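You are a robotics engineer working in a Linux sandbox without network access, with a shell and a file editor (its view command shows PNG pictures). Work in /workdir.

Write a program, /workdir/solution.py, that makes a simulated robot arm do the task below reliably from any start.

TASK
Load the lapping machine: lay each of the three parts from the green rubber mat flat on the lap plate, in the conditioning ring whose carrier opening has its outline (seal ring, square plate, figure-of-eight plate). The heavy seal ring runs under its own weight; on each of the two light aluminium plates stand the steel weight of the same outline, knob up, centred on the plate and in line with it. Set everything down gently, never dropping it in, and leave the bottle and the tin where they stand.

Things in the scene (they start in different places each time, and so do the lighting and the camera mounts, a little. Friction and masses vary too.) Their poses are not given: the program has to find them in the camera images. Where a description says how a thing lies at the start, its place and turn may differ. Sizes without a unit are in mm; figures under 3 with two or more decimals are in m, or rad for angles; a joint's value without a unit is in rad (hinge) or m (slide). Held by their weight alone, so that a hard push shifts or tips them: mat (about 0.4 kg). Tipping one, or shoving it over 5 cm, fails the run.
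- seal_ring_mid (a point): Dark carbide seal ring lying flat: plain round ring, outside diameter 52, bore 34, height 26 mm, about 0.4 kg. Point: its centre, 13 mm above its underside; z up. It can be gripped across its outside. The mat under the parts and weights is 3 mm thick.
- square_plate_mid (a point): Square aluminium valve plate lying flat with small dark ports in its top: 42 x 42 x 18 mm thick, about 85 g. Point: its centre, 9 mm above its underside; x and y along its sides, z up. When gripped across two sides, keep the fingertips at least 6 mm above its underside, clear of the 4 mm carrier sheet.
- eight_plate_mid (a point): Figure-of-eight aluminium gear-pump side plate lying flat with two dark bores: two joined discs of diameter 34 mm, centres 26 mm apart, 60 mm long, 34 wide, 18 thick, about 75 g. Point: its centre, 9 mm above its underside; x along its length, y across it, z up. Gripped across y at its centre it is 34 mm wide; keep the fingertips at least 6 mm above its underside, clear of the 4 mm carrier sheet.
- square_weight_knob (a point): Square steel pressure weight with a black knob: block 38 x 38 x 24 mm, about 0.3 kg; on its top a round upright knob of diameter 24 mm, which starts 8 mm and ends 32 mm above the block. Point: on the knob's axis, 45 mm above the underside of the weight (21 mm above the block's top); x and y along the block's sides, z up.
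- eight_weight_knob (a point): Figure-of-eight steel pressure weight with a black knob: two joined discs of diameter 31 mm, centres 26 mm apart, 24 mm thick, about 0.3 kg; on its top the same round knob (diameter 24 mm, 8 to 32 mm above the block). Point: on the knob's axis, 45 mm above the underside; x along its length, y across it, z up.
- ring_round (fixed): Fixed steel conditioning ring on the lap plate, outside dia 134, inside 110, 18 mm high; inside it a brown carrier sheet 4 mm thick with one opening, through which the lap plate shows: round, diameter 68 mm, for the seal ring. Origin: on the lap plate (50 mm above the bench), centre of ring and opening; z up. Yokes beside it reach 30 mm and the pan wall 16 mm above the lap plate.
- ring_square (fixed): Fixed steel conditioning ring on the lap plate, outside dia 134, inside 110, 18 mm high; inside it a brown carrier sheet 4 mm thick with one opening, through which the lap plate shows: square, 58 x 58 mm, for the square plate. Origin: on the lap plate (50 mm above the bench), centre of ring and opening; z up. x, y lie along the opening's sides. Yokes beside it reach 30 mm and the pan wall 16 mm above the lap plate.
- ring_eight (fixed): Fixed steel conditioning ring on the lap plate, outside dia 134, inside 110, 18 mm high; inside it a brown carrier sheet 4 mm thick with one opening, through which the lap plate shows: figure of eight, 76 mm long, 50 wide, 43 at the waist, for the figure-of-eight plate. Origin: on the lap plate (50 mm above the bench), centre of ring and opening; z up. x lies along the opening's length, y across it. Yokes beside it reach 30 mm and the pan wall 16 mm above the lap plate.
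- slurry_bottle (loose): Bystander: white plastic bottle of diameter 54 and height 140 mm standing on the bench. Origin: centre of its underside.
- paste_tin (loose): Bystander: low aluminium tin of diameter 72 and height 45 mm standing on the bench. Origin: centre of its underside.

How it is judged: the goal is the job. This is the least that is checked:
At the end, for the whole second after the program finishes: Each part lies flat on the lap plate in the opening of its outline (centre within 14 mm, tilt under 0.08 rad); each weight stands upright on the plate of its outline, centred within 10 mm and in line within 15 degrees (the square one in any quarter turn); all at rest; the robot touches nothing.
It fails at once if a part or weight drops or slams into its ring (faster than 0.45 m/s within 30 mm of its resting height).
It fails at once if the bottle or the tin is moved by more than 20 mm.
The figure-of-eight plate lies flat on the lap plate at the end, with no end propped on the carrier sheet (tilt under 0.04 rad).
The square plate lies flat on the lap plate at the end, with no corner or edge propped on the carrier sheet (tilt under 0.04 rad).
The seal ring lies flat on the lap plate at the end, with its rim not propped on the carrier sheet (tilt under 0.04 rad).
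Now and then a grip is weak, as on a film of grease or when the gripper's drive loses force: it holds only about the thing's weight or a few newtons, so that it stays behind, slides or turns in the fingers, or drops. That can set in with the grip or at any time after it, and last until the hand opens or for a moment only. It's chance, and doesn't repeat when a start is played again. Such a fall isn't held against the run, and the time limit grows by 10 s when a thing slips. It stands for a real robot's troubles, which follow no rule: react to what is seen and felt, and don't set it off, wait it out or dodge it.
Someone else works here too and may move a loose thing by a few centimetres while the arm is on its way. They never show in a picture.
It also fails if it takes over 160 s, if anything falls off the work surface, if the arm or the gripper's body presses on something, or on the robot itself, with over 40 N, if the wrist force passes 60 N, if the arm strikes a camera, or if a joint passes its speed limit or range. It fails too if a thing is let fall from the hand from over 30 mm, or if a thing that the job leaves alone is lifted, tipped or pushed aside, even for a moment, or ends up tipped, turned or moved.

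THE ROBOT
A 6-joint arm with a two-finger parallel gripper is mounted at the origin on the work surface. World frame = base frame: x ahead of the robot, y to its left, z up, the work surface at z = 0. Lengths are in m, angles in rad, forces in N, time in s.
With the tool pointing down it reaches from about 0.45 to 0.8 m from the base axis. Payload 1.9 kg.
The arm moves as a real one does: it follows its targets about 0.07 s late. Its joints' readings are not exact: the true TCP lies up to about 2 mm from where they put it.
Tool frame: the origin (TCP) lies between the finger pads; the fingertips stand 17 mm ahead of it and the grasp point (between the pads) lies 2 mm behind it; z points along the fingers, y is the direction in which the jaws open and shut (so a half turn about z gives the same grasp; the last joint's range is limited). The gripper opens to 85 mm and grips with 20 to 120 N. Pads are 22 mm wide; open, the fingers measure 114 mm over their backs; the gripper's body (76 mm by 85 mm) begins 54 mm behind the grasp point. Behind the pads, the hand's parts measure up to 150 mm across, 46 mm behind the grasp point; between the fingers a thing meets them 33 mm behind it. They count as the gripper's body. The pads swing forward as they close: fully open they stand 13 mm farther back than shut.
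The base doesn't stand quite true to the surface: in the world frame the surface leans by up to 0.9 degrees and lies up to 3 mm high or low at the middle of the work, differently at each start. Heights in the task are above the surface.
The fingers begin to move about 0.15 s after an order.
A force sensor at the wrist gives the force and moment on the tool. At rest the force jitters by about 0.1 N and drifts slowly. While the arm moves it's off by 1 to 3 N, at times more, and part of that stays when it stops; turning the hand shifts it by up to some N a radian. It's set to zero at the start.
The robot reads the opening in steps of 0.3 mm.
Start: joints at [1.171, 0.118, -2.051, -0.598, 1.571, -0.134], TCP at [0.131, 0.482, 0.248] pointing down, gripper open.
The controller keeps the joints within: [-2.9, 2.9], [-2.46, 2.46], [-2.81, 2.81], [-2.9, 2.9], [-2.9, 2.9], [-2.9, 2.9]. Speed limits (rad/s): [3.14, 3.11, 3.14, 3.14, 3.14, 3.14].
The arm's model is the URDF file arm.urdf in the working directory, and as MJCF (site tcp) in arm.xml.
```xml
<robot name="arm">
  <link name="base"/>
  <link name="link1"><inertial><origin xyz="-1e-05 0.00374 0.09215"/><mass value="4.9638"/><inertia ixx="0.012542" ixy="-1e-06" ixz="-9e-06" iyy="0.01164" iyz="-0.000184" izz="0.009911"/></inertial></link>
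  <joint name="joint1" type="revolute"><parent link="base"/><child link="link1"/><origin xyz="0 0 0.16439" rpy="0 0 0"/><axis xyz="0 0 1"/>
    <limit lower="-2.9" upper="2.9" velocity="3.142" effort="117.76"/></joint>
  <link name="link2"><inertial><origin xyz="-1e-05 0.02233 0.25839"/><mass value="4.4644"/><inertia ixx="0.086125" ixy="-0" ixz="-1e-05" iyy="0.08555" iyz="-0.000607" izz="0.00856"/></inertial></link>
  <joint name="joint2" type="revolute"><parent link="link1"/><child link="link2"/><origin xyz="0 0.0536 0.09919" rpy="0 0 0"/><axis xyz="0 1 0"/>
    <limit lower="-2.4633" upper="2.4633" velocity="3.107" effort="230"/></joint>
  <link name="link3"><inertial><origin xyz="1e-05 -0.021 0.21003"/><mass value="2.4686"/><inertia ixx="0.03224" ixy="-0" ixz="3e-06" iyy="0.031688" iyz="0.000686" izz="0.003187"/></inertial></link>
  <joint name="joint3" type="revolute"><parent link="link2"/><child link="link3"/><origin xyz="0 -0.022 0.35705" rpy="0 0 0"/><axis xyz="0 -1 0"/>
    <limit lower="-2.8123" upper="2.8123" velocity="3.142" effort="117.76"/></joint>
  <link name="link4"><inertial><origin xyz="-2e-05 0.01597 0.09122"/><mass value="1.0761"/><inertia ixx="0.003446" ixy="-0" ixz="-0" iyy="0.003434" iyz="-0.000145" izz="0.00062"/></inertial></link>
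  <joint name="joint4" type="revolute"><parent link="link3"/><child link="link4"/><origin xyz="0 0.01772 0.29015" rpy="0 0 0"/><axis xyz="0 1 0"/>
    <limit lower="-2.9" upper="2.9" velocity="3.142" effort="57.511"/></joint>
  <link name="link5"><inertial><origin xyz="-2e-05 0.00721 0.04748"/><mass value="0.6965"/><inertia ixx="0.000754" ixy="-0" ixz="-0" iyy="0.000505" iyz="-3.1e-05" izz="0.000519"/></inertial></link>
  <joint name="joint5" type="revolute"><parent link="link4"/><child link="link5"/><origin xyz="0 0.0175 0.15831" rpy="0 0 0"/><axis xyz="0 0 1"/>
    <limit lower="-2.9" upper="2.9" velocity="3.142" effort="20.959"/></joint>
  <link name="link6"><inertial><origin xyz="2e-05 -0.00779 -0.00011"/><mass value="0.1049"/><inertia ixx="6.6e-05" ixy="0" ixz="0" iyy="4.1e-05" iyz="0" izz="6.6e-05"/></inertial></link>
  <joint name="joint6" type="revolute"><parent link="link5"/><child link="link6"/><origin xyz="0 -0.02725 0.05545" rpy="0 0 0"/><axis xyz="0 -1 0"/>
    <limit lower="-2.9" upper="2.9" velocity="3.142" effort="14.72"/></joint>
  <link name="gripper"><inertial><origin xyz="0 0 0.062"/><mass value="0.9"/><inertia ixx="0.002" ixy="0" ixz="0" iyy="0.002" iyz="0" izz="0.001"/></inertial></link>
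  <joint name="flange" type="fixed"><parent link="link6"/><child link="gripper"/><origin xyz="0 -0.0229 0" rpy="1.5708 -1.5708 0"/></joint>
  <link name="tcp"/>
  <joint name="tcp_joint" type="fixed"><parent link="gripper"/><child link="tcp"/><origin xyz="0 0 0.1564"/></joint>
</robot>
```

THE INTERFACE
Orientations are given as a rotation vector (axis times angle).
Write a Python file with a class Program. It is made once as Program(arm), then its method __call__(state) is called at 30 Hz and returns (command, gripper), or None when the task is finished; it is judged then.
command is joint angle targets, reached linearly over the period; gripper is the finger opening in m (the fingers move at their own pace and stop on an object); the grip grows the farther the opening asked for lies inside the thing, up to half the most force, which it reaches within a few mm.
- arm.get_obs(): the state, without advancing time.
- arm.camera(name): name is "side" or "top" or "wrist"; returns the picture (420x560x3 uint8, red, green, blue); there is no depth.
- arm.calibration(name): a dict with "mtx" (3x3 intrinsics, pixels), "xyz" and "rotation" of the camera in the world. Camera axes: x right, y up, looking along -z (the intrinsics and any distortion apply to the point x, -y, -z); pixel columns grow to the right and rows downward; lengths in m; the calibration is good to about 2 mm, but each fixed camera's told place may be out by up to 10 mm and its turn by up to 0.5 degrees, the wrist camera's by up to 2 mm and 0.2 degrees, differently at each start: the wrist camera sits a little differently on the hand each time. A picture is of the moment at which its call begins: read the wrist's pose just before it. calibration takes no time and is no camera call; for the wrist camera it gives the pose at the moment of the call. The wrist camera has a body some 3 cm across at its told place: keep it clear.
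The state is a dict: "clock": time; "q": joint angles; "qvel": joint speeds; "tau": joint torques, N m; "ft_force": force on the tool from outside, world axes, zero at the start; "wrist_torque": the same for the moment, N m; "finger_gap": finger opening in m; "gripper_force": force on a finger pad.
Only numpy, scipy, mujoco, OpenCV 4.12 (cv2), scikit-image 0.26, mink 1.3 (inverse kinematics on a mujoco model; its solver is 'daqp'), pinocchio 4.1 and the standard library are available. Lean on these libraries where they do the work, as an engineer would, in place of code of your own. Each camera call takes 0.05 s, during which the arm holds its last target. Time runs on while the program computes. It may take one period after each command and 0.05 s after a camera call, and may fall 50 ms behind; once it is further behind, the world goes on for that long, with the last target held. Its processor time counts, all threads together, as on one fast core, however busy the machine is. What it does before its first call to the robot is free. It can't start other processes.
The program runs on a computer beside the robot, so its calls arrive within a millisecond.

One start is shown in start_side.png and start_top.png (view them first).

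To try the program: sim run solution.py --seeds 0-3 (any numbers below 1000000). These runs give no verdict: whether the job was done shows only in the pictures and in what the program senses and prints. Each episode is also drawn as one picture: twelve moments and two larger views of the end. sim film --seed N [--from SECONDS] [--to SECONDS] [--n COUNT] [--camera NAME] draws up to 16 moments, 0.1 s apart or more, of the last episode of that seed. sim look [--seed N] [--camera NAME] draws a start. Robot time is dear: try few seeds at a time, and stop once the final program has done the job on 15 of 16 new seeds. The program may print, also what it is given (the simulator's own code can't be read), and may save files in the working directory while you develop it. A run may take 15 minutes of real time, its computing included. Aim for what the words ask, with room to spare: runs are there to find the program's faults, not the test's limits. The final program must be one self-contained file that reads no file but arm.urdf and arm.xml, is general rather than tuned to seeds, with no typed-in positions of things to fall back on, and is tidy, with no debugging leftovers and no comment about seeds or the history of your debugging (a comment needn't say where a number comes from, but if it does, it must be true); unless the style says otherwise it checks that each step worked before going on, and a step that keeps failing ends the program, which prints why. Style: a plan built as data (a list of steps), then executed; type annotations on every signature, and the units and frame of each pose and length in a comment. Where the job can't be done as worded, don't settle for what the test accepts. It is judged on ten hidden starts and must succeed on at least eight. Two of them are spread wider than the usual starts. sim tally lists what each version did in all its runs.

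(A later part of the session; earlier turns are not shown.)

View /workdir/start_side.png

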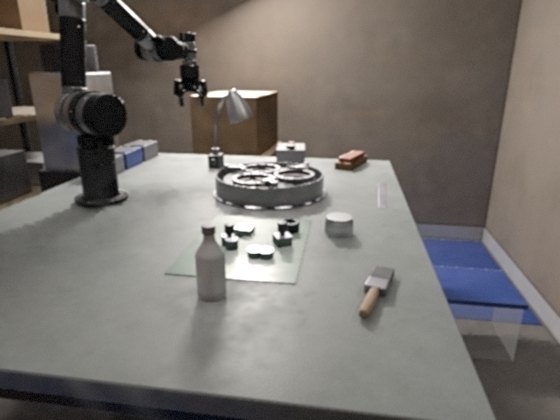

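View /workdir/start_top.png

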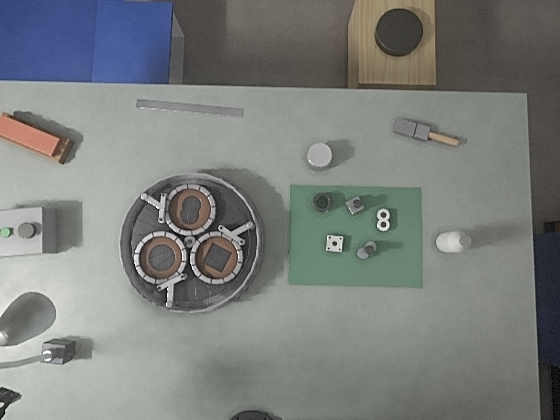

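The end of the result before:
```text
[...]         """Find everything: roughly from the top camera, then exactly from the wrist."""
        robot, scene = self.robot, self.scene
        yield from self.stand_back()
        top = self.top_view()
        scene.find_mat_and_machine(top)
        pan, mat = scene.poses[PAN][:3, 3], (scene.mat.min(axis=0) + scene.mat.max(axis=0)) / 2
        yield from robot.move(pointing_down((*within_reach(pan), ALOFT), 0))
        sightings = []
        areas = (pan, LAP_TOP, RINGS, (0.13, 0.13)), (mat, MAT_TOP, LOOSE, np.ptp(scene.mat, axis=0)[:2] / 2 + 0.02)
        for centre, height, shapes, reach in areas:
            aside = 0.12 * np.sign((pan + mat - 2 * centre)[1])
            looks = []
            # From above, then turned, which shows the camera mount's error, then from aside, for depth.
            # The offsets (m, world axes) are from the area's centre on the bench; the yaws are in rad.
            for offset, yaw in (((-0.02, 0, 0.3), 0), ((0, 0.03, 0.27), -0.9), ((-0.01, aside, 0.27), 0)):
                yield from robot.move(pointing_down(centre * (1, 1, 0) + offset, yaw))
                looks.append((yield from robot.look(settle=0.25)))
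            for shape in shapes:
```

```bash
cd /workdir; cat part2.py
```

```bash
cd /workdir; head -c 29000 part3.py
```

```bash
cd /workdir; tail -c +29001 part3.py
```

```bash
cd /workdir; cat part1.py; cat devtail.py inject.py
```

```text


# ---------------------------------------------------------------- the hand and what is around it

DOWN = make_pose(turn=(np.pi, 0, 0))  # the tool pointing down, its x along the parent's x
FULL_OPENING = 85 * MM
MAT_TOP, LAP_TOP = 3 * MM, 50 * MM  # above the bench
PAN_RADIUS = PAN.prisms[0].width / 2


def tip_reach(gap: float) -> float:
    """How far (m) the fingertips stand ahead of the TCP; each pad swings on a 57 mm link."""
    return np.sqrt((57 * MM) ** 2 - (gap / 2 - 5 * MM) ** 2) - 39.8 * MM


def finger_boxes(gap: float) -> Array:
    """Centre and half sizes (m, tool frame) of boxes round the pads and links of both fingers."""
    low = np.array([(-11, 0, -38), (-14, 4, -50), (-20, 4, -92)]) * MM + (0, gap / 2, tip_reach(gap))
    high = np.array([(11, 15, 0), (14, 34, -26), (20, 46, -48)]) * MM + (0, gap / 2, tip_reach(gap))
    high[:, 1] = np.minimum(high[:, 1], 75 * MM)
    boxes = np.stack([high + low, high - low], axis=1) / 2
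    return np.vstack([boxes, boxes * ((1, -1, 1), (1, 1, 1))])


# Likewise the gripper's body, its knuckles and the palm between the fingers.
BODY_BOXES = np.array([((0, 0, -131), (38, 43, 75)),
                       ((0, 0, -78), (20, 75, 30)),
                       ((0, 0, -47), (14, 20, 12))]) * MM
CORNERS = np.array(list(itertools.product((-1, 1), repeat=3)))


@dataclass(frozen=True)
class Load:
    """A thing in the hand; poses are in the tool frame."""
    shape: Shape
    width: float  # m, between the pads
    pose: Array
    looks: Array  # the pose that best fits its picture, errors of depth included


def yoke_points(poses: dict[Shape, Array]) -> Array:
    """Points (m, world frame) on the machine's hub and on the yoke beside each ring."""
    # The yoke's two bars (m), measured in pictures: from the hub, with x towards its ring.
    bars = np.array([((46, 69), (128, 69)), ((88, 69), (119, 118))]) * MM
    spine = np.vstack([np.linspace(start, end, 20) for start, end in bars])
    yoke = np.c_[spine, np.full(len(spine), 30 * MM)][:, None] + outline("round", 20 * MM)[0][::2]
    points = np.vstack([*yoke, outline("round", 30 * MM)[0] + (0, 0, 24 * MM)]) + (0, 0, LAP_TOP)
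    outwards = [poses[ring][:2, 3] - poses[PAN][:2, 3] for ring in RINGS]
    return np.vstack([transform(poses[PAN] @ spin(np.arctan2(y, x)), points) for x, y in outwards])


class Surroundings:
    """The things' surfaces as a cloud of points, to measure the room left round the hand."""
    RANGE = 25 * MM  # wider gaps count as this

    def __init__(self, poses: dict[Shape, Array], without: Shape | None, camera: Array) -> None:
        """All things but `without`; `camera` is the wrist camera's place (m, tool frame)."""
        clouds = [transform(pose, shape.surface) for shape, pose in poses.items() if shape is not without]
        self.points = np.vstack([*clouds, yoke_points(poses)])
        self.tree = KDTree(self.points)
        self.from_pan = np.linalg.inv(poses[PAN])
        self.camera_box = camera - (15 * MM, 0, 0), np.array([35, 20, 20]) * MM

    def room(self, tools: Iterable[Array], gap: float, load: Load | None = None) -> float:
        """Narrowest gap (m) between the things and the hand with its load, over the tool poses.

        It is zero if they would scrape the mat or the carrier sheets.
        """
        boxes = [*finger_boxes(gap), *BODY_BOXES, self.camera_box]
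        if load:
            held = transform(load.pose, load.shape.hull)
            boxes.append(((held.max(axis=0) + held.min(axis=0)) / 2, np.ptp(held, axis=0) / 2))
        corners = np.vstack([centre + half * CORNERS for centre, half in boxes])
        narrowest = self.RANGE
        for tool in tools:
            x, y, z = transform(self.from_pan @ tool, corners).T
            if np.any(z < np.where(np.hypot(x, y) < PAN_RADIUS, LAP_TOP + 6 * MM, MAT_TOP + MM)):
                return 0.0
            near = self.tree.query_ball_point(transform(tool, np.array([0, 0, -0.05])), 0.16)
            points = transform(np.linalg.inv(tool), self.points[near]).T.copy()
            for centre, half in boxes:
                beyond = np.maximum(np.abs(points - centre[:, None]) - half[:, None], 0)
                narrowest = min(narrowest, np.sqrt(np.sum(beyond ** 2, axis=0).min(initial=1.0)))
            if narrowest == 0:
                break
        return float(narrowest)


# ---------------------------------------------------------------- moving

PERIOD = 1 / 30
ACCELERATION = 1.6  # m/s^2
JOINT_SPEED, JOINT_ACCELERATION = 2.1, 8.0  # rad/s, rad/s^2
CREEP = 10 * MM  # per second, when feeling for a surface
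TOUCH = 2.5  # N
Motion = Generator[tuple[Array, float], None, Any]  # yields joint targets (rad) and opening (m)


class Setback(Exception):
    """A step went wrong in a way that another attempt may mend."""


def heading(tool: Array) -> tuple[float, Array]:
    """The tool's yaw (rad), unwound as the last joint is, and its lean as a rotation vector."""
    axis = np.cross((0, 0, -1), tool[:3, 2])
    lean = axis / max(np.linalg.norm(axis), 1e-9) * np.arccos(np.clip(-tool[2, 2], -1, 1))
    bearing = np.arctan2(tool[1, 3], tool[0, 3])
    return bearing + wrap(yaw_of(make_pose(turn=-lean) @ tool) - bearing), lean


def twist_of(tool: Array) -> float:
    """The tool's yaw (rad) from the direction in which it lies from the arm's base."""
    return heading(tool)[0] - np.arctan2(tool[1, 3], tool[0, 3])


def coordinates(tool: Array) -> Array:
    """Position (m), yaw and lean (rad) of the tool, which moves run through linearly."""
    return np.hstack([tool[:3, 3], *heading(tool)])


def tool_at(values: Array) -> Array:
    """The inverse of `coordinates`."""
    return make_pose(values[:3], values[4:]) @ spin(values[3]) @ DOWN


def pointing_down(position: Sequence[float], yaw: float) -> Array:
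    return make_pose(position, (0, 0, yaw)) @ DOWN


def within_reach(place: Array) -> Array:
    """The place (m, world xy) nearest to `place` over which the hand can go at any height."""
    radius = np.hypot(*place[:2])
    return place[:2] * np.clip(radius, 0.42, 0.73) / radius


def between(start: Array, goal: Array, spacing: float = 15 * MM) -> list[Array]:
    """Tool poses along a move, no farther apart than `spacing` (m) at the hand's rim."""
    a, b = coordinates(start), coordinates(goal)
    length = np.linalg.norm((b - a)[:3]) + 0.08 * np.linalg.norm((b - a)[3:])
    return [tool_at(values) for values in np.linspace(a, b, int(length / spacing) + 2)]


class Robot:
    """Straight-line moves that watch the wrist force and the grip."""

    def __init__(self, arm: Any) -> None:
        self.arm = arm
        model = mujoco.MjModel.from_xml_path("arm.xml")
        self.configuration = mink.Configuration(model)
        self.task = mink.FrameTask("tcp", "site", position_cost=1.0, orientation_cost=0.3)
        self.limits = [mink.ConfigurationLimit(model)]
        self.joint_ranges = model.jnt_range
        self.state = arm.get_obs()
        self.q = np.array(self.state["q"])  # the joint targets
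        self.tool = self.forward(self.q)  # the tool pose they give
        self.start = self.tool
        self.opening = FULL_OPENING
        self.load: Load | None = None
        self.last_held = self.tool  # the tool pose at which the load was last felt in the fingers
        # The wrist camera's told place, and its true less its told place; m, tool frame.
        self.camera = transform(np.linalg.inv(self.tool), arm.calibration("wrist")["xyz"])
        self.mount_error = np.zeros(3)

    def forward(self, q: Array) -> Array:
        self.configuration.update(q)
        return self.configuration.get_transform_frame_to_world("tcp", "site").as_matrix()

    def inverse(self, tool: Array, q: Array, rounds: int = 3) -> Array | None:
        """Joint angles (rad) near `q` that give the tool pose, if there are any."""
        self.configuration.update(q)
        self.task.set_target(mink.SE3.from_matrix(tool))
        for _ in range(rounds):
            step = mink.solve_ik(self.configuration, [self.task], 1.0, "daqp", 1e-5, limits=self.limits)
            self.configuration.integrate_inplace(step, 1.0)
        error = np.linalg.norm(self.task.compute_error(self.configuration))
        return self.configuration.q.copy() if error < 1e-3 else None

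    def joints_for(self, tool: Array) -> Array | None:
        """Joint angles (rad) for any tool pose, unless it is out of reach or at a joint's limit."""
        bearing = np.arctan2(tool[1, 3], tool[0, 3])
        last = np.clip(-twist_of(tool), *self.joint_ranges[5])
        q = self.inverse(tool, np.r_[bearing, self.q[1:5], last], rounds=12)
        return q if q is not None and np.all(np.abs(q) < self.joint_ranges[:, 1] - 0.04) else None

    def measured(self) -> Array:
        """The tool pose by the joints' readings."""
        return self.forward(self.state["q"])

    def holding(self) -> bool:
        """Whether something keeps the fingers from closing as far as they were told to."""
        return self.state["finger_gap"] > self.opening + 2.5 * MM

    def wait(self, duration: float) -> Motion:
        for _ in range(round(duration / PERIOD)):
            yield self.q, self.opening

    def look(self, settle: float = 0.2) -> Motion:
        """Returns a wrist view with the hand blanked out, and the tool pose it was taken at."""
        yield from self.wait(settle)
        self.state = self.arm.get_obs()
        calibration = dict(self.arm.calibration("wrist"))
        picture = self.arm.camera("wrist")
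        tool = self.measured()
        calibration["xyz"] = calibration["xyz"] + tool[:3, :3] @ self.mount_error
        view = View(picture, calibration)
        palm = np.array([0, 0, -75 * MM]), np.array([16, 90, 12]) * MM
        for centre, half in (*finger_boxes(self.state["finger_gap"]), palm):
            view.blank(transform(tool, centre + half * CORNERS))
        return view, tool

    def aim(self, tool: Array) -> Motion:
        """Move to a nearby tool pose in one period, or in more if a joint would turn too fast."""
        q = self.inverse(tool, self.q)
        if q is None:
            raise Setback("the arm cannot follow the move")
        periods = 1 + int(np.abs(q - self.q).max() / (1.2 * JOINT_SPEED * PERIOD))
        targets = np.linspace(self.q, q, periods + 1)[1:]
        self.q, self.tool = q, tool
        for target in targets:
            yield target, self.opening

    def move(self, goal: Array, speed: float = 0.55, knock: float = 12.0) -> Motion:
        """Minimum-jerk move with a peak `speed` (m/s), cut short by a `knock` (N) or a lost load."""
        a, b = coordinates(self.tool), coordinates(goal)
        q = self.joints_for(goal)
        if q is None:
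            raise Setback("a pose is out of reach")
        distance, turn = np.linalg.norm((b - a)[:3]), np.abs(q - self.q).max()
        # Such a move peaks at 1.9 times its mean speed and at 5.8 * length / duration**2.
        duration = max(1.9 * distance / speed, np.sqrt(5.8 * distance / ACCELERATION),
                       1.9 * turn / JOINT_SPEED, np.sqrt(5.8 * turn / JOINT_ACCELERATION), 0.2)
        rest = self.state["ft_force"].copy()
        share, pace = 0.0, 1.0
        while share < 1 and pace > 0:
            share = min(1.0, share + pace * PERIOD / duration)
            yield from self.aim(tool_at(a + (b - a) * share ** 3 * (10 - 15 * share + 6 * share ** 2)))
            force = self.state["ft_force"]
            if np.linalg.norm(force - rest) > knock and np.linalg.norm(force) > np.linalg.norm(rest):
                yield from self.halt()
                raise Setback("the hand ran into something")
            if pace < 1 or (self.load and not self.holding()):
                pace -= 0.2
            elif self.load:
                self.last_held = self.measured()
        if pace < 1:
            raise Setback(f"the {self.load.shape.name} slipped out of the fingers")

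    def halt(self) -> Motion:
        """Take the targets back to where the arm is."""
        self.q = self.q + np.clip(self.state["q"] - self.q, -0.04, 0.04)
        self.tool = self.forward(self.q)
        yield self.q, self.opening

    def touch_down(self, depth: float) -> Motion:
        """Creep down at most `depth` (m) until something bears; returns whether it did."""
        start, forces = self.tool, []
        for sunk in np.r_[np.zeros(5), np.arange(0, depth, CREEP * PERIOD)]:
            yield from self.aim(raised(start, -sunk))
            forces.append(self.state["ft_force"][2])
            if sunk and min(forces[-2:]) - np.median(forces) > TOUCH:
                yield from self.halt()
                return True
        return False

    def set_fingers(self, opening: float) -> Motion:
        """Order an opening (m) and wait until the fingers have come to rest."""
        self.opening = opening
        yield from self.wait(0.25)
        gaps = []
        while len(gaps) < 4 or (np.ptp(gaps[-4:]) > 0.5 * MM and len(gaps) < 60):
            gaps.append(self.state["finger_gap"])
            yield self.q, self.opening
```

```text


# ---------------------------------------------------------------- knowing where things are

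# The least merit at which a match is believed.
SEEN = {SQUARE_PLATE: 0.5, EIGHT_PLATE: 0.55, SEAL: 0.38, SQUARE_WEIGHT: 0.4, EIGHT_WEIGHT: 0.4,
        ROUND_RING: 0.45, SQUARE_RING: 0.45, EIGHT_RING: 0.45, PAN: 0.3, BOTTLE: 0.4, TIN: 0.3}
SEEN_TUMBLED = 0.3


class Sighting(NamedTuple):
    """A thing's pose according to one view, taken at the tool pose `tool`."""
    shape: Shape
    pose: Array
    view: View
    tool: Array


def green_pixels(view: View) -> Array:
    colours = cv2.cvtColor(cv2.GaussianBlur(view.picture, (0, 0), 1), cv2.COLOR_RGB2HSV)
    return cv2.inRange(colours, (50, 50, 20), (90, 255, 255))


class Scene:
    """What is known of the bench and the things on it."""

    def __init__(self) -> None:
        self.poses: dict[Shape, Array] = {}
        self.lost: set[Shape] = set()  # things whose pose is only a rough guess
        self.bench = np.zeros(3)  # its height (m) is bench @ (x, y, 1) in the world frame
        self.mat = np.zeros((0, 3))  # its outline (m, world frame)
        self.top_error = np.zeros(3)  # m, world frame: the top camera's true less its told place
        self.first_top = np.zeros(0)  # the top camera's image before anything was touched

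    def on_bench(self, place: Sequence[float], height: float = 0.0, yaw: float = 0.0) -> Array:
        """Upright pose at `place` (m, world xy), `height` (m) above the bench."""
        x, y = place[:2]
        return make_pose((x, y, self.bench @ (x, y, 1) + height),
                         (self.bench[1], -self.bench[0], 0)) @ spin(yaw)

    def inside_mat(self, place: Sequence[float]) -> float:
        """How far (m) `place` (m, world xy) lies inside the mat's edge; negative outside."""
        return cv2.pointPolygonTest(self.mat[:, :2].astype(np.float32), tuple(map(float, place[:2])), True)

    def floor(self, place: Array) -> float:
        """Height (m) above the bench of the lap plate, mat or bench at `place` (m, world xy)."""
        if np.linalg.norm(place[:2] - self.poses[PAN][:2, 3]) < PAN_RADIUS:
            return LAP_TOP
        return MAT_TOP if self.inside_mat(place) > 0 else 0.0

    def apart(self, a: Shape, b: Shape) -> float:
        """Horizontal distance (m) between two things."""
        return float(np.linalg.norm(self.poses[a][:2, 3] - self.poses[b][:2, 3]))

    def covered(self, shape: Shape) -> bool:
        """Whether it is a plate with a weight on it."""
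        return shape in PLATES and any(self.apart(shape, weight) < 0.02 for weight in set(WEIGHTS) - self.lost)

    def seats(self, shape: Shape, base: Shape) -> list[Array]:
        """The poses, all equally good, that a thing should have in the ring or on the plate `base`."""
        seat = self.poses[base] @ make_pose((0, 0, 0 if base in RINGS else base.height))
        return [seat @ turn for turn in shape.alike]

    def misplacement(self, shape: Shape, base: Shape) -> tuple[float, float]:
        """How far (m) and by what angle (rad) a thing is off its seat."""
        offset = np.linalg.inv(self.seats(shape, base)[0]) @ self.poses[shape]
        turn = abs(wrap(yaw_of(offset), 2 * np.pi / shape.symmetry)) if shape.symmetry else 0.0
        return float(np.linalg.norm(offset[:3, 3])), max(turn, tilt_of(offset))

    def free_spot(self, near: Array, without: Shape | None = None) -> Array:
        """A pose on the mat well clear of every thing but `without`, close to `near` (m, world xy)."""
        points = np.vstack([transform(pose, shape.hull) for shape, pose in self.poses.items()
                            if shape is not without])
        low, high = self.mat.min(axis=0), self.mat.max(axis=0)
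        places = np.array([place for place in itertools.product(*(np.arange(low[i], high[i], 0.01) for i in (0, 1)))
                           if self.inside_mat(place) > 0.04 and np.hypot(*place) > 0.48])
        room = np.minimum(KDTree(points[:, :2]).query(places)[0], 0.085)
        return self.on_bench(places[np.argmax(room - 0.15 * np.linalg.norm(places - near[:2], axis=1))], MAT_TOP)

    def note(self, shape: Shape, match: Match) -> None:
        if match.merit < SEEN[shape]:
            raise Setback(f"the {shape.name} was not found (merit {match.merit:.2f})")
        self.poses[shape] = match.pose

    def find_mat_and_machine(self, top: View) -> None:
        self.first_top = top.image
        patches, _ = cv2.findContours(green_pixels(top), cv2.RETR_EXTERNAL, cv2.CHAIN_APPROX_SIMPLE)
        if not patches:
            raise Setback("the green mat was not found")
        self.mat = top.on_level(cv2.convexHull(max(patches, key=cv2.contourArea))[:, 0], MAT_TOP)
        rows, columns = top.usable.shape
        middle = self.on_bench(top.on_level(np.array([[columns / 2, rows / 2]]), 0)[0])
        self.note(PAN, candidates([top], PAN, [middle], (0.35, 0.55), count=4, step=3 * MM)[0])

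    def adjust(self, sightings: Sequence[Sighting]) -> Array:
        """Fit the bench's plane, the things' places and the wrist camera's mount to the sightings.

        Returns the correction (m, tool frame) to the camera's place.
        """
        heights = {shape: LAP_TOP if shape in RINGS else MAT_TOP for shape, *_ in sightings}

        def unpack(values: Array) -> tuple[Array, Array, dict[Shape, Array]]:
            return values[:3], np.r_[values[3:5], 0], dict(zip(heights, values[5:].reshape(-1, 2)))

        def misfit(values: Array) -> Array:
            bench, mount, places = unpack(values)
            errors = [bench[:2] / 0.06, mount / 0.01]
            for shape, seen, view, tool in sightings:
                x, y = places[shape]
                true = np.array([x, y, bench @ (x, y, 1) + heights[shape]]) - tool[:3, :3] @ mount
                pixels = view.project(np.array([true, seen[:3, 3]]) + (0, 0, 0.7 * shape.height))
                errors.append(pixels[0] - pixels[1])
            return np.concatenate(errors)

        start = np.concatenate([np.zeros(5), *(self.poses[shape][:2, 3] for shape in heights)])
        self.bench, mount, places = unpack(
            least_squares(misfit, start, loss="soft_l1", f_scale=0.5, x_scale=MM, max_nfev=20).x)
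        for shape, place in places.items():
            self.poses[shape] = self.on_bench(place, heights[shape], yaw_of(self.poses[shape]))
        return mount

    def find_bystanders(self, top: View) -> None:
        """Line the top camera up with what the wrist has seen, and find the bottle and the tin."""
        pan = self.on_bench(np.mean([self.poses[ring][:2, 3] for ring in RINGS], axis=0))
        shift = (pan - self.poses[PAN])[:3, 3] * (1, 1, 0)
        for plate in PLATES:
            seen = fit([top], plate, make_pose(-shift) @ self.poses[plate], RESTING, (4, 3, 2))
            if seen.merit > SEEN[plate]:
                shift = (self.poses[plate] - seen.pose)[:3, 3]
        top.blank(self.mat)
        top.blank(transform(self.poses[PAN], PAN.hull))
        middle = (self.mat.min(axis=0) + self.mat.max(axis=0))[:2] / 2
        for shape in (BOTTLE, TIN):
            # A tall thing looks different from place to place, hence the tiles.
            matches = [candidates([top], shape, [self.on_bench(middle + tile)], (0.1, 0.1), count=1, step=2.5 * MM)[0]
                       for tile in itertools.product((-0.2, 0, 0.2), (-0.3, -0.1, 0.1, 0.3))]
            self.note(shape, max(matches, key=lambda match: match.merit))
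            top.blank(transform(self.poses[shape], shape.hull))
            self.poses[shape] = make_pose(shift) @ self.poses[shape]
        self.poses[PAN] = pan
        self.mat = self.mat + shift
        self.top_error = self.top_error + shift

    def is_another(self, view: View, shape: Shape, pose: Array) -> bool:
        """Whether a different thing is in plain sight where a match puts `shape`."""
        centre = shape.centre(pose)
        pixel = view.project(centre[None])
        for other in LOOSE:
            if other is not shape and other not in self.lost:
                there = other.centre(self.poses[other])
                if (np.linalg.norm(view.on_level(pixel, there[2]) - there) < 0.025
                        and fit([view], other, self.poses[other], RESTING).score > SEEN[other] + 0.08):
                    return True
        return False

    def track(self, view: View, shape: Shape) -> bool:
        """Update a resting thing's pose, searching round about if it has moved; whether it was seen."""
        last = self.poses[shape]
        needed = SEEN[shape] if tilt_of(last) < 0.1 else SEEN_TUMBLED
        match = fit([view], shape, last, RESTING)
        if match.sight < 0.5:
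            return False
        matches = [match] if match.score >= needed else []
        if match.score < needed + 0.1:
            matches[:0] = [rival for rival in candidates([view], shape, turns_of(shape, last), (0.06, 0.06))
                           if rival.merit > max(needed, match.score) + 0.06]
        for match in matches:
            if not self.is_another(view, shape, match.pose):
                self.poses[shape] = match.pose
                return True
        return False

    def track_around(self, view: View, shape: Shape) -> None:
        """Track the things that stand near `shape` and are not hidden under a weight."""
        for other in (*LOOSE, BOTTLE, TIN):
            if (other is not shape and other not in self.lost and not self.covered(other)
                    and self.apart(shape, other) < 0.17):
                self.track(view, other)

    def strays(self, top: View, near: Array) -> list[Array]:
        """Places (m, world xy) where the top camera sees something unaccounted for, likeliest first.

        The arm must stand as in the first picture; `near` (m, world xy) is where a thing was lost.
        """
        mat = np.zeros_like(top.usable)
        cv2.fillConvexPoly(mat, cv2.convexHull(top.project(self.mat).astype(np.int32)), 1)
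        changed = np.abs(top.image - self.first_top).max(axis=2) > 14
        for shape in (*LOOSE, BOTTLE, TIN):
            if shape not in self.lost:
                top.blank(transform(self.poses[shape], shape.hull))
        odd = np.where(cv2.erode(mat, np.ones((7, 7))), green_pixels(top) == 0, changed) * top.usable
        odd = cv2.morphologyEx(cv2.morphologyEx(odd, cv2.MORPH_OPEN, np.ones((2, 2))), cv2.MORPH_CLOSE, np.ones((3, 3)))
        _, _, statistics, centres = cv2.connectedComponentsWithStats(odd)
        ranked = []
        for area, centre in zip(statistics[1:, cv2.CC_STAT_AREA], centres[1:]):
            height = self.floor(top.on_level(centre[None], LAP_TOP)[0]) + 0.02
            place = top.on_level(centre[None], height)[0, :2]
            if area > 20:
                ranked.append((min(area, 200) / (0.1 + np.linalg.norm(place - near)), place))
        return [place for _, place in sorted(ranked, key=lambda pair: -pair[0])]

    def recognise(self, views: Sequence[View], shape: Shape, place: Array, tumbled: bool) -> bool:
        """Look for a lost thing near `place` (m, world xy); whether it was found.

        It is sought widely lying flat or, if `tumbled`, close to the place any way up.
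        """
        from_hub = np.linalg.norm(place[:2] - self.poses[PAN][:2, 3])
        reach = 0.025 if tumbled else 0.09
        levels = (MAT_TOP, from_hub > PAN_RADIUS - reach), (LAP_TOP + 8 * MM, from_hub < PAN_RADIUS + reach)
        leans = [0] + [np.pi] * (shape in PLATES) + [np.pi / 2] * tumbled
        groups = []
        for ground in (self.on_bench(place, height) for height, nearby in levels if nearby):
            groups += [(turns_of(shape, resting(shape, ground, tipped(lean))), 3) for lean in leans]
            if tumbled:
                groups += [(tumbles_of(shape, ground @ spin(yaw)), 1) for yaw in np.arange(20) * np.pi / 10]

        def likeliest(matches: Iterable[Match], count: int) -> list[Match]:
            ranked = sorted(matches, key=lambda match: -match.merit)
            return list(itertools.islice((m for m in ranked if self.possible(views[0], shape, m.pose)), count))

        best = likeliest((match for guesses, count in groups
                          for match in candidates(views, shape, guesses, (reach, reach), FREE, count, 2 * MM)), 3)
        for count in (1, 1) if tumbled else ():
            best = likeliest(best + [jolted for match in best for jolted in refits(views, shape, match.pose)], count)
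        if not best or best[0].merit < (SEEN_TUMBLED + 0.03 if tumbled else SEEN[shape] + 0.08):
            return False
        self.poses[shape] = self.settled(views, shape, best[0])
        self.lost.discard(shape)
        return True

    def possible(self, view: View, shape: Shape, pose: Array) -> bool:
        """Whether the pose is not sunk into the bench or a yoke, in mid-air, or another thing's."""
        centre = shape.centre(pose)
        lowest = transform(pose, shape.hull)[:, 2].min() - self.on_bench(centre)[2, 3]
        yokes = transform(np.linalg.inv(pose), yoke_points(self.poses))
        body = shape.prisms[0]
        sunk = np.abs(yokes - (0, 0, body.high / 2)) < 0.35 * np.array([body.width, body.width, body.high])
        return (-8 * MM < lowest < self.floor(centre) + 0.04 and not sunk.all(axis=1).any()
                and not self.is_another(view, shape, pose))

    def settled(self, views: Sequence[View], shape: Shape, match: Match) -> Array:
        """The match's pose, laid flat on the floor or on a plate if the pictures allow that."""
        if shape not in WEIGHTS and tilt_of(match.pose) > 2:
            # An underside's bare outline fits the top as well; only missing marks tell them apart.
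            upright = rate(views, shape, match.pose @ turned_over(shape))
            match = upright if upright.merit > 0.8 * match.merit else match
        centre = shape.centre(match.pose)
        turn = spin(yaw_of(match.pose)) @ tipped(np.pi * (tilt_of(match.pose) > np.pi / 2))
        for height in (self.floor(centre), self.floor(centre) + SQUARE_PLATE.height):
            flat = resting(shape, self.on_bench(centre, height), turn)
            if shape.shift(flat, match.pose) < 9 * MM:
                laid = fit(views, shape, flat, RESTING)
                if laid.merit > match.merit - 0.1:
                    return laid.pose
        return match.pose


# ---------------------------------------------------------------- choosing a grasp

HOVER = 85 * MM  # back from a grip, to look from
RELEASE = 9 * MM  # by which the fingers open to let go
SNUG = 5 * MM  # with less room than this round the hand, a neighbour is moved aside first


@dataclass(frozen=True)
class Grip:
    tool: Array  # in the thing's frame
    width: float  # m, between the pads
    overlap: float  # m, by which the fingertips reach past the thing's near end
    cost: float  # zero for the usual hold, taken from straight above


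@dataclass(frozen=True)
class Grasp:
    grip: Grip
    opening: float  # m, while the fingers go round the thing
    room: float  # m, round the hand meanwhile
    goal: Array  # the pose that the thing is to be set down at


@cache
def grips_of(shape: Shape) -> list[Grip]:
    """Every way to grip the thing: each hold, from each side, pitched about the jaws' axis."""
    faces = (np.eye(4), turned_over(shape)) if shape in PLATES else (np.eye(4),)
    grips = []
    for hold in shape.holds:
        for face, side, pitch in itertools.product(faces, hold.sides, np.arange(-4, 5) * np.pi / 8):
            # A pitched pad is held back, since its corner reaches lower.
            ahead = max(hold.depth - 11 * MM * abs(np.sin(pitch)), 2.5 * MM)
            frame = face @ make_pose(hold.centre) @ tipped(np.pi / 2 * hold.by_faces)
            tool = frame @ spin(np.radians(side)) @ DOWN @ make_pose(turn=(0, pitch, 0))
            overlap = ahead - transform(np.linalg.inv(tool), shape.hull)[:, 2].min()
            grips.append(Grip(backed(tool, tip_reach(hold.width) - ahead), hold.width, overlap,
                              4 * abs(pitch) + 5 * (hold is not shape.holds[0])))
    return grips


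def choose_grasp(robot: Robot, scene: Scene, shape: Shape, goals: Sequence[Array]) -> Grasp | None:
    """The grasp and goal that leave most room at both ends and bend the wrist least."""
    around = Surroundings(scene.poses, shape, robot.camera)

    def strain(tool: Array) -> float:
        twist, lean = abs(twist_of(tool)), np.pi - tilt_of(tool)
        return 0.1 * twist ** 2 + 3 * lean if twist < 2.6 and lean < 0.9 else np.inf

    def room_at(tool: Array, opening: float) -> float:
        return around.room([backed(tool, back) for back in (0, 0.02, 0.045, HOVER)], opening)

    def crowding(room: float) -> float:
        return 2 * (1 - room / around.RANGE) ** 2 + 4 * MM / room if room > 1.5 * MM else np.inf

    grips = grips_of(shape)

    @cache
    def picking(index: int) -> tuple[float, float, float]:
        """Cost, opening (m) and room (m) of the best way to put the fingers round the thing."""
        tool, width = scene.poses[shape] @ grips[index].tool, grips[index].width
        ways = []
        for play, penalty in ((18 * MM, 0), (12 * MM, 0.4), (8 * MM, 1.2)):
            room = room_at(tool, width + play)
            ways.append((crowding(room) + penalty, width + play, room))
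            if room >= around.RANGE:
                break
        return min(ways) if robot.joints_for(tool) is not None else (np.inf, 0, 0)

    now = heading(robot.tool)[0]
    options = []
    for index, grip in enumerate(grips):
        pick = scene.poses[shape] @ grip.tool
        if (cost := grip.cost + strain(pick) + 0.1 * abs(heading(pick)[0] - now)) < np.inf:
            for goal in goals:
                swing = abs(heading(goal @ grip.tool)[0] - heading(pick)[0])
                options.append((cost + strain(goal @ grip.tool) + 0.3 * swing, index, goal))
    least, best = np.inf, None
    for cost, index, goal in sorted(options, key=lambda option: option[0]):
        if cost >= least:
            break
        pick_cost, opening, room = picking(index)
        if (cost := cost + pick_cost) < least:
            place = goal @ grips[index].tool
            cost += crowding(room_at(place, grips[index].width + RELEASE)) / 2
            if cost < least and robot.joints_for(place) is not None:
                least, best = cost, Grasp(grips[index], opening, room, goal)
    return best


# ---------------------------------------------------------------- the job

@dataclass(frozen=True)
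class Step:
    """One line of the plan: the `Loader` method to run and the things it works on."""
    action: str
    things: tuple[Shape, ...] = ()

    def __str__(self) -> str:
        return " ".join([self.action, " -> ".join(shape.name for shape in self.things)]).strip()


PLAN = (
    Step("survey"),
    Step("feel_mat"),
    Step("load", (SEAL, ROUND_RING)),
    Step("load", (SQUARE_PLATE, SQUARE_RING)),
    Step("load", (EIGHT_PLATE, EIGHT_RING)),
    Step("load", (SQUARE_WEIGHT, SQUARE_PLATE, SQUARE_RING)),
    Step("load", (EIGHT_WEIGHT, EIGHT_PLATE, EIGHT_RING)),
    Step("recheck", (SQUARE_WEIGHT, SQUARE_PLATE, SQUARE_RING)),
    Step("recheck", (SEAL, ROUND_RING)),
)
ATTEMPTS = 6
ALOFT = 0.39  # m, world frame: a TCP height that clears the lamp beside the start pose
SEATED = 5 * MM, 0.09  # m and rad off its seat, beyond which a thing is set down afresh


class Loader:
    """The steps of the plan."""

    def __init__(self, robot: Robot) -> None:
        self.robot = robot
        self.scene = Scene()

    def execute(self, plan: Sequence[Step]) -> Motion:
        """Run the steps in order; one that keeps failing ends the program."""
        for step in plan:
            for attempt in range(1, ATTEMPTS + 1):
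                try:
                    yield from self.empty_hand()
                    yield from getattr(self, step.action)(*step.things)
                    break
                except Setback as setback:
                    self.say(f"{step}, attempt {attempt}: {setback}")
            else:
                self.say(f"stopped, because '{step}' failed {ATTEMPTS} times")
                return
        self.say("the machine is loaded")

    def say(self, news: str) -> None:
        print(f"{self.robot.state['clock']:5.1f} s: {news}")

    # ------------------------------------------------------------ steps

    def survey(self) -> Motion:
        """Find everything: roughly from the top camera, then exactly from the wrist."""
        robot, scene = self.robot, self.scene
        yield from self.stand_back()
        top = self.top_view()
        scene.find_mat_and_machine(top)
        pan, mat = scene.poses[PAN][:3, 3], (scene.mat.min(axis=0) + scene.mat.max(axis=0)) / 2
        yield from robot.move(pointing_down((*within_reach(pan), ALOFT), 0))
        sightings = []
        areas = (pan, LAP_TOP, RINGS, (0.13, 0.13)), (mat, MAT_TOP, LOOSE, np.ptp(scene.mat, axis=0)[:2] / 2 + 0.02)
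        for centre, height, shapes, reach in areas:
            aside = 0.12 * np.sign((pan + mat - 2 * centre)[1])
            looks = []
            # From above, then turned, which shows the camera mount's error, then from aside, for depth.
            # The offsets (m, world axes) are from the area's centre on the bench; the yaws are in rad.
            for offset, yaw in (((-0.02, 0, 0.3), 0), ((0, 0.03, 0.27), -0.9), ((-0.01, aside, 0.27), 0)):
                yield from robot.move(pointing_down(centre * (1, 1, 0) + offset, yaw))
                looks.append((yield from robot.look(settle=0.25)))
            for shape in shapes:
                guesses = turns_of(shape, scene.on_bench(centre, height))
                scene.note(shape, candidates([view for view, _ in looks], shape, guesses, reach, LEVEL)[0])
                for view, tool in looks:
                    match = fit([view], shape, scene.poses[shape], RESTING)
                    if match.merit > SEEN[shape]:
                        sightings.append(Sighting(shape, match.pose, view, tool))
        robot.mount_error += scene.adjust(sightings)
        scene.find_bystanders(top)

    def feel_mat(self) -> Motion:
        """Touch the mat near the plates, which gives its height better than the camera does."""
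        robot, scene = self.robot, self.scene
        spot = scene.free_spot((scene.poses[SQUARE_PLATE][:2, 3] + scene.poses[EIGHT_PLATE][:2, 3]) / 2)
        shut = 6 * MM
        around = Surroundings(scene.poses, None, robot.camera)
        tool = max((pointing_down(spot[:3, 3] + (0, 0, tip_reach(shut)), yaw) for yaw in (0, -0.5, 0.5, -1, 1, -1.5)),
                   key=lambda tool: around.room([raised(tool, 5 * MM)], shut))
        yield from self.travel(raised(tool, HOVER), shut)
        view, _ = yield from robot.look()
        for shape in LOOSE:
            scene.track(view, shape)
        if Surroundings(scene.poses, None, robot.camera).room([raised(tool, 5 * MM)], shut) < SNUG:
            raise Setback("the spot is no longer free")
        yield from robot.move(raised(tool, 9 * MM), speed=0.12, knock=8.0)
        touched = yield from robot.touch_down(19 * MM)
        error = robot.measured()[2, 3] - tool[2, 3]
        yield from robot.move(raised(tool, HOVER), speed=0.25)
        if not touched:
            raise Setback("the mat was not felt")
        scene.bench = scene.bench + (0, 0, error)
        scene.poses = {shape: raised(pose, error) for shape, pose in scene.poses.items()}
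        # The camera's errors grow with distance, and later pictures are taken from about half as far.
        robot.mount_error[2] -= error / 2

    def load(self, shape: Shape, base: Shape, ring: Shape | None = None) -> Motion:
        """Seat a part in the ring `base`, or a weight on the plate `base` in its `ring`."""
        scene = self.scene
        for thing in LOOSE:
            if thing in scene.lost:
                yield from self.find(thing)
        if self.seated(shape, base):
            return
        yield from self.make_way(shape, scene.seats(shape, base))
        if ring and not scene.covered(base):
            yield from self.recheck(base, ring)
        yield from self.carry(shape, scene.seats(shape, base))
        distance, angle = scene.misplacement(shape, base)
        self.say(f"the {shape.name} is {distance / MM:.1f} mm and {np.degrees(angle):.1f} degrees off its seat")
        if not self.seated(shape, base):
            scene.lost.add(shape)
            raise Setback(f"the {shape.name} is too far off its seat")

    def recheck(self, shape: Shape, base: Shape, ring: Shape | None = None) -> Motion:
        """Look again at a thing loaded earlier, and load it afresh if it has been disturbed."""
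        if shape not in self.scene.lost:
            yield from self.visit(shape)
        yield from self.load(shape, base, ring)

    def seated(self, shape: Shape, base: Shape) -> bool:
        return bool(np.all(np.less(self.scene.misplacement(shape, base), SEATED)))

    # ------------------------------------------------------------ looking

    def top_view(self) -> View:
        calibration = dict(self.robot.arm.calibration("top"))
        calibration["xyz"] = calibration["xyz"] + self.scene.top_error
        return View(self.robot.arm.camera("top"), calibration)

    def stand_back(self) -> Motion:
        """Take the hand to high above its start, where it hides nothing from the top camera."""
        robot = self.robot
        for tool in (robot.tool, robot.start):
            yield from robot.move(raised(tool, ALOFT - tool[2, 3]))

    def observe(self, shape: Shape) -> Motion:
        """Look at a thing and its neighbours from where the hand is."""
        view, _ = yield from self.robot.look()
        seen = self.scene.track(view, shape)
        self.scene.track_around(view, shape)
        if not seen:
            self.scene.lost.add(shape)
            raise Setback(f"the {shape.name} is not where it should be")

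    def viewpoint(self, place: Array, height: float) -> Array:
        """A tool pose `height` (m) over the floor at `place` (m, world xy), within reach."""
        x, y = within_reach(place)
        z = self.scene.on_bench(place, self.scene.floor(place) + height)[2, 3]
        return pointing_down((x, y, z), np.arctan2(y, x) + np.clip(twist_of(self.robot.tool), -1.5, 1.5))

    def visit(self, shape: Shape) -> Motion:
        """Go over a thing and look at it."""
        yield from self.travel(self.viewpoint(self.scene.poses[shape][:2, 3], 0.135), self.robot.opening)
        yield from self.observe(shape)

    def find(self, shape: Shape) -> Motion:
        """Search for a lost thing: where it was last, then wherever the top camera sees a change."""
        last = self.scene.poses[shape][:2, 3]
        if (yield from self.examine(shape, last, tumbled=False)):
            return
        yield from self.stand_back()
        for place in self.scene.strays(self.top_view(), last)[:3]:
            if (yield from self.examine(shape, place, tumbled=True)):
                return
        raise Setback(f"the {shape.name} cannot be made out anywhere")

    def examine(self, shape: Shape, place: Array, tumbled: bool) -> Motion:
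        """Look at `place` (m, world xy) from three sides; returns whether the thing was found."""
        scene = self.scene
        over = self.viewpoint(place, 0.16 if tumbled else 0.19)
        views = []
        for offset in ((0, 0, 0), (-0.04, 0.05, 0.01), (-0.04, -0.05, 0.01)):  # m, tool frame
            yield from self.travel(over @ make_pose(offset), FULL_OPENING)
            views.append((yield from self.robot.look())[0])
        scene.track_around(views[0], shape)
        found = scene.recognise(views, shape, place, tumbled)
        if found:
            self.say(f"found the {shape.name}, tilted by {np.degrees(tilt_of(scene.poses[shape])):.0f} degrees")
        return found

    def see_grip(self, shape: Shape, grip: Grip) -> Motion:
        """Note how a thing that still stands on its support sits between the closed fingers."""
        robot = self.robot
        view, tool = yield from robot.look(settle=0)
        pose = looks = np.linalg.inv(grip.tool)
        match = fit([view], shape, tool @ pose, LEVEL)
        if match.score > SEEN_TUMBLED:
            looks = np.linalg.inv(tool) @ match.pose
        robot.load, robot.last_held = Load(shape, grip.width, pose, looks), tool

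    def see_slide(self) -> Motion:
        """Returns whether the load has shifted in the fingers, and its turn (rad) about its own axis."""
        robot = self.robot
        view, tool = yield from robot.look(settle=0.1)
        if not robot.holding():
            raise Setback(f"the {robot.load.shape.name} slipped out of the fingers")
        shape, gripped = robot.load.shape, tool @ robot.load.looks
        # Flat pads leave it free to sink, and to turn about the jaws' axis and about its own.
        freedom = np.kron(np.eye(2), tool[:3
```

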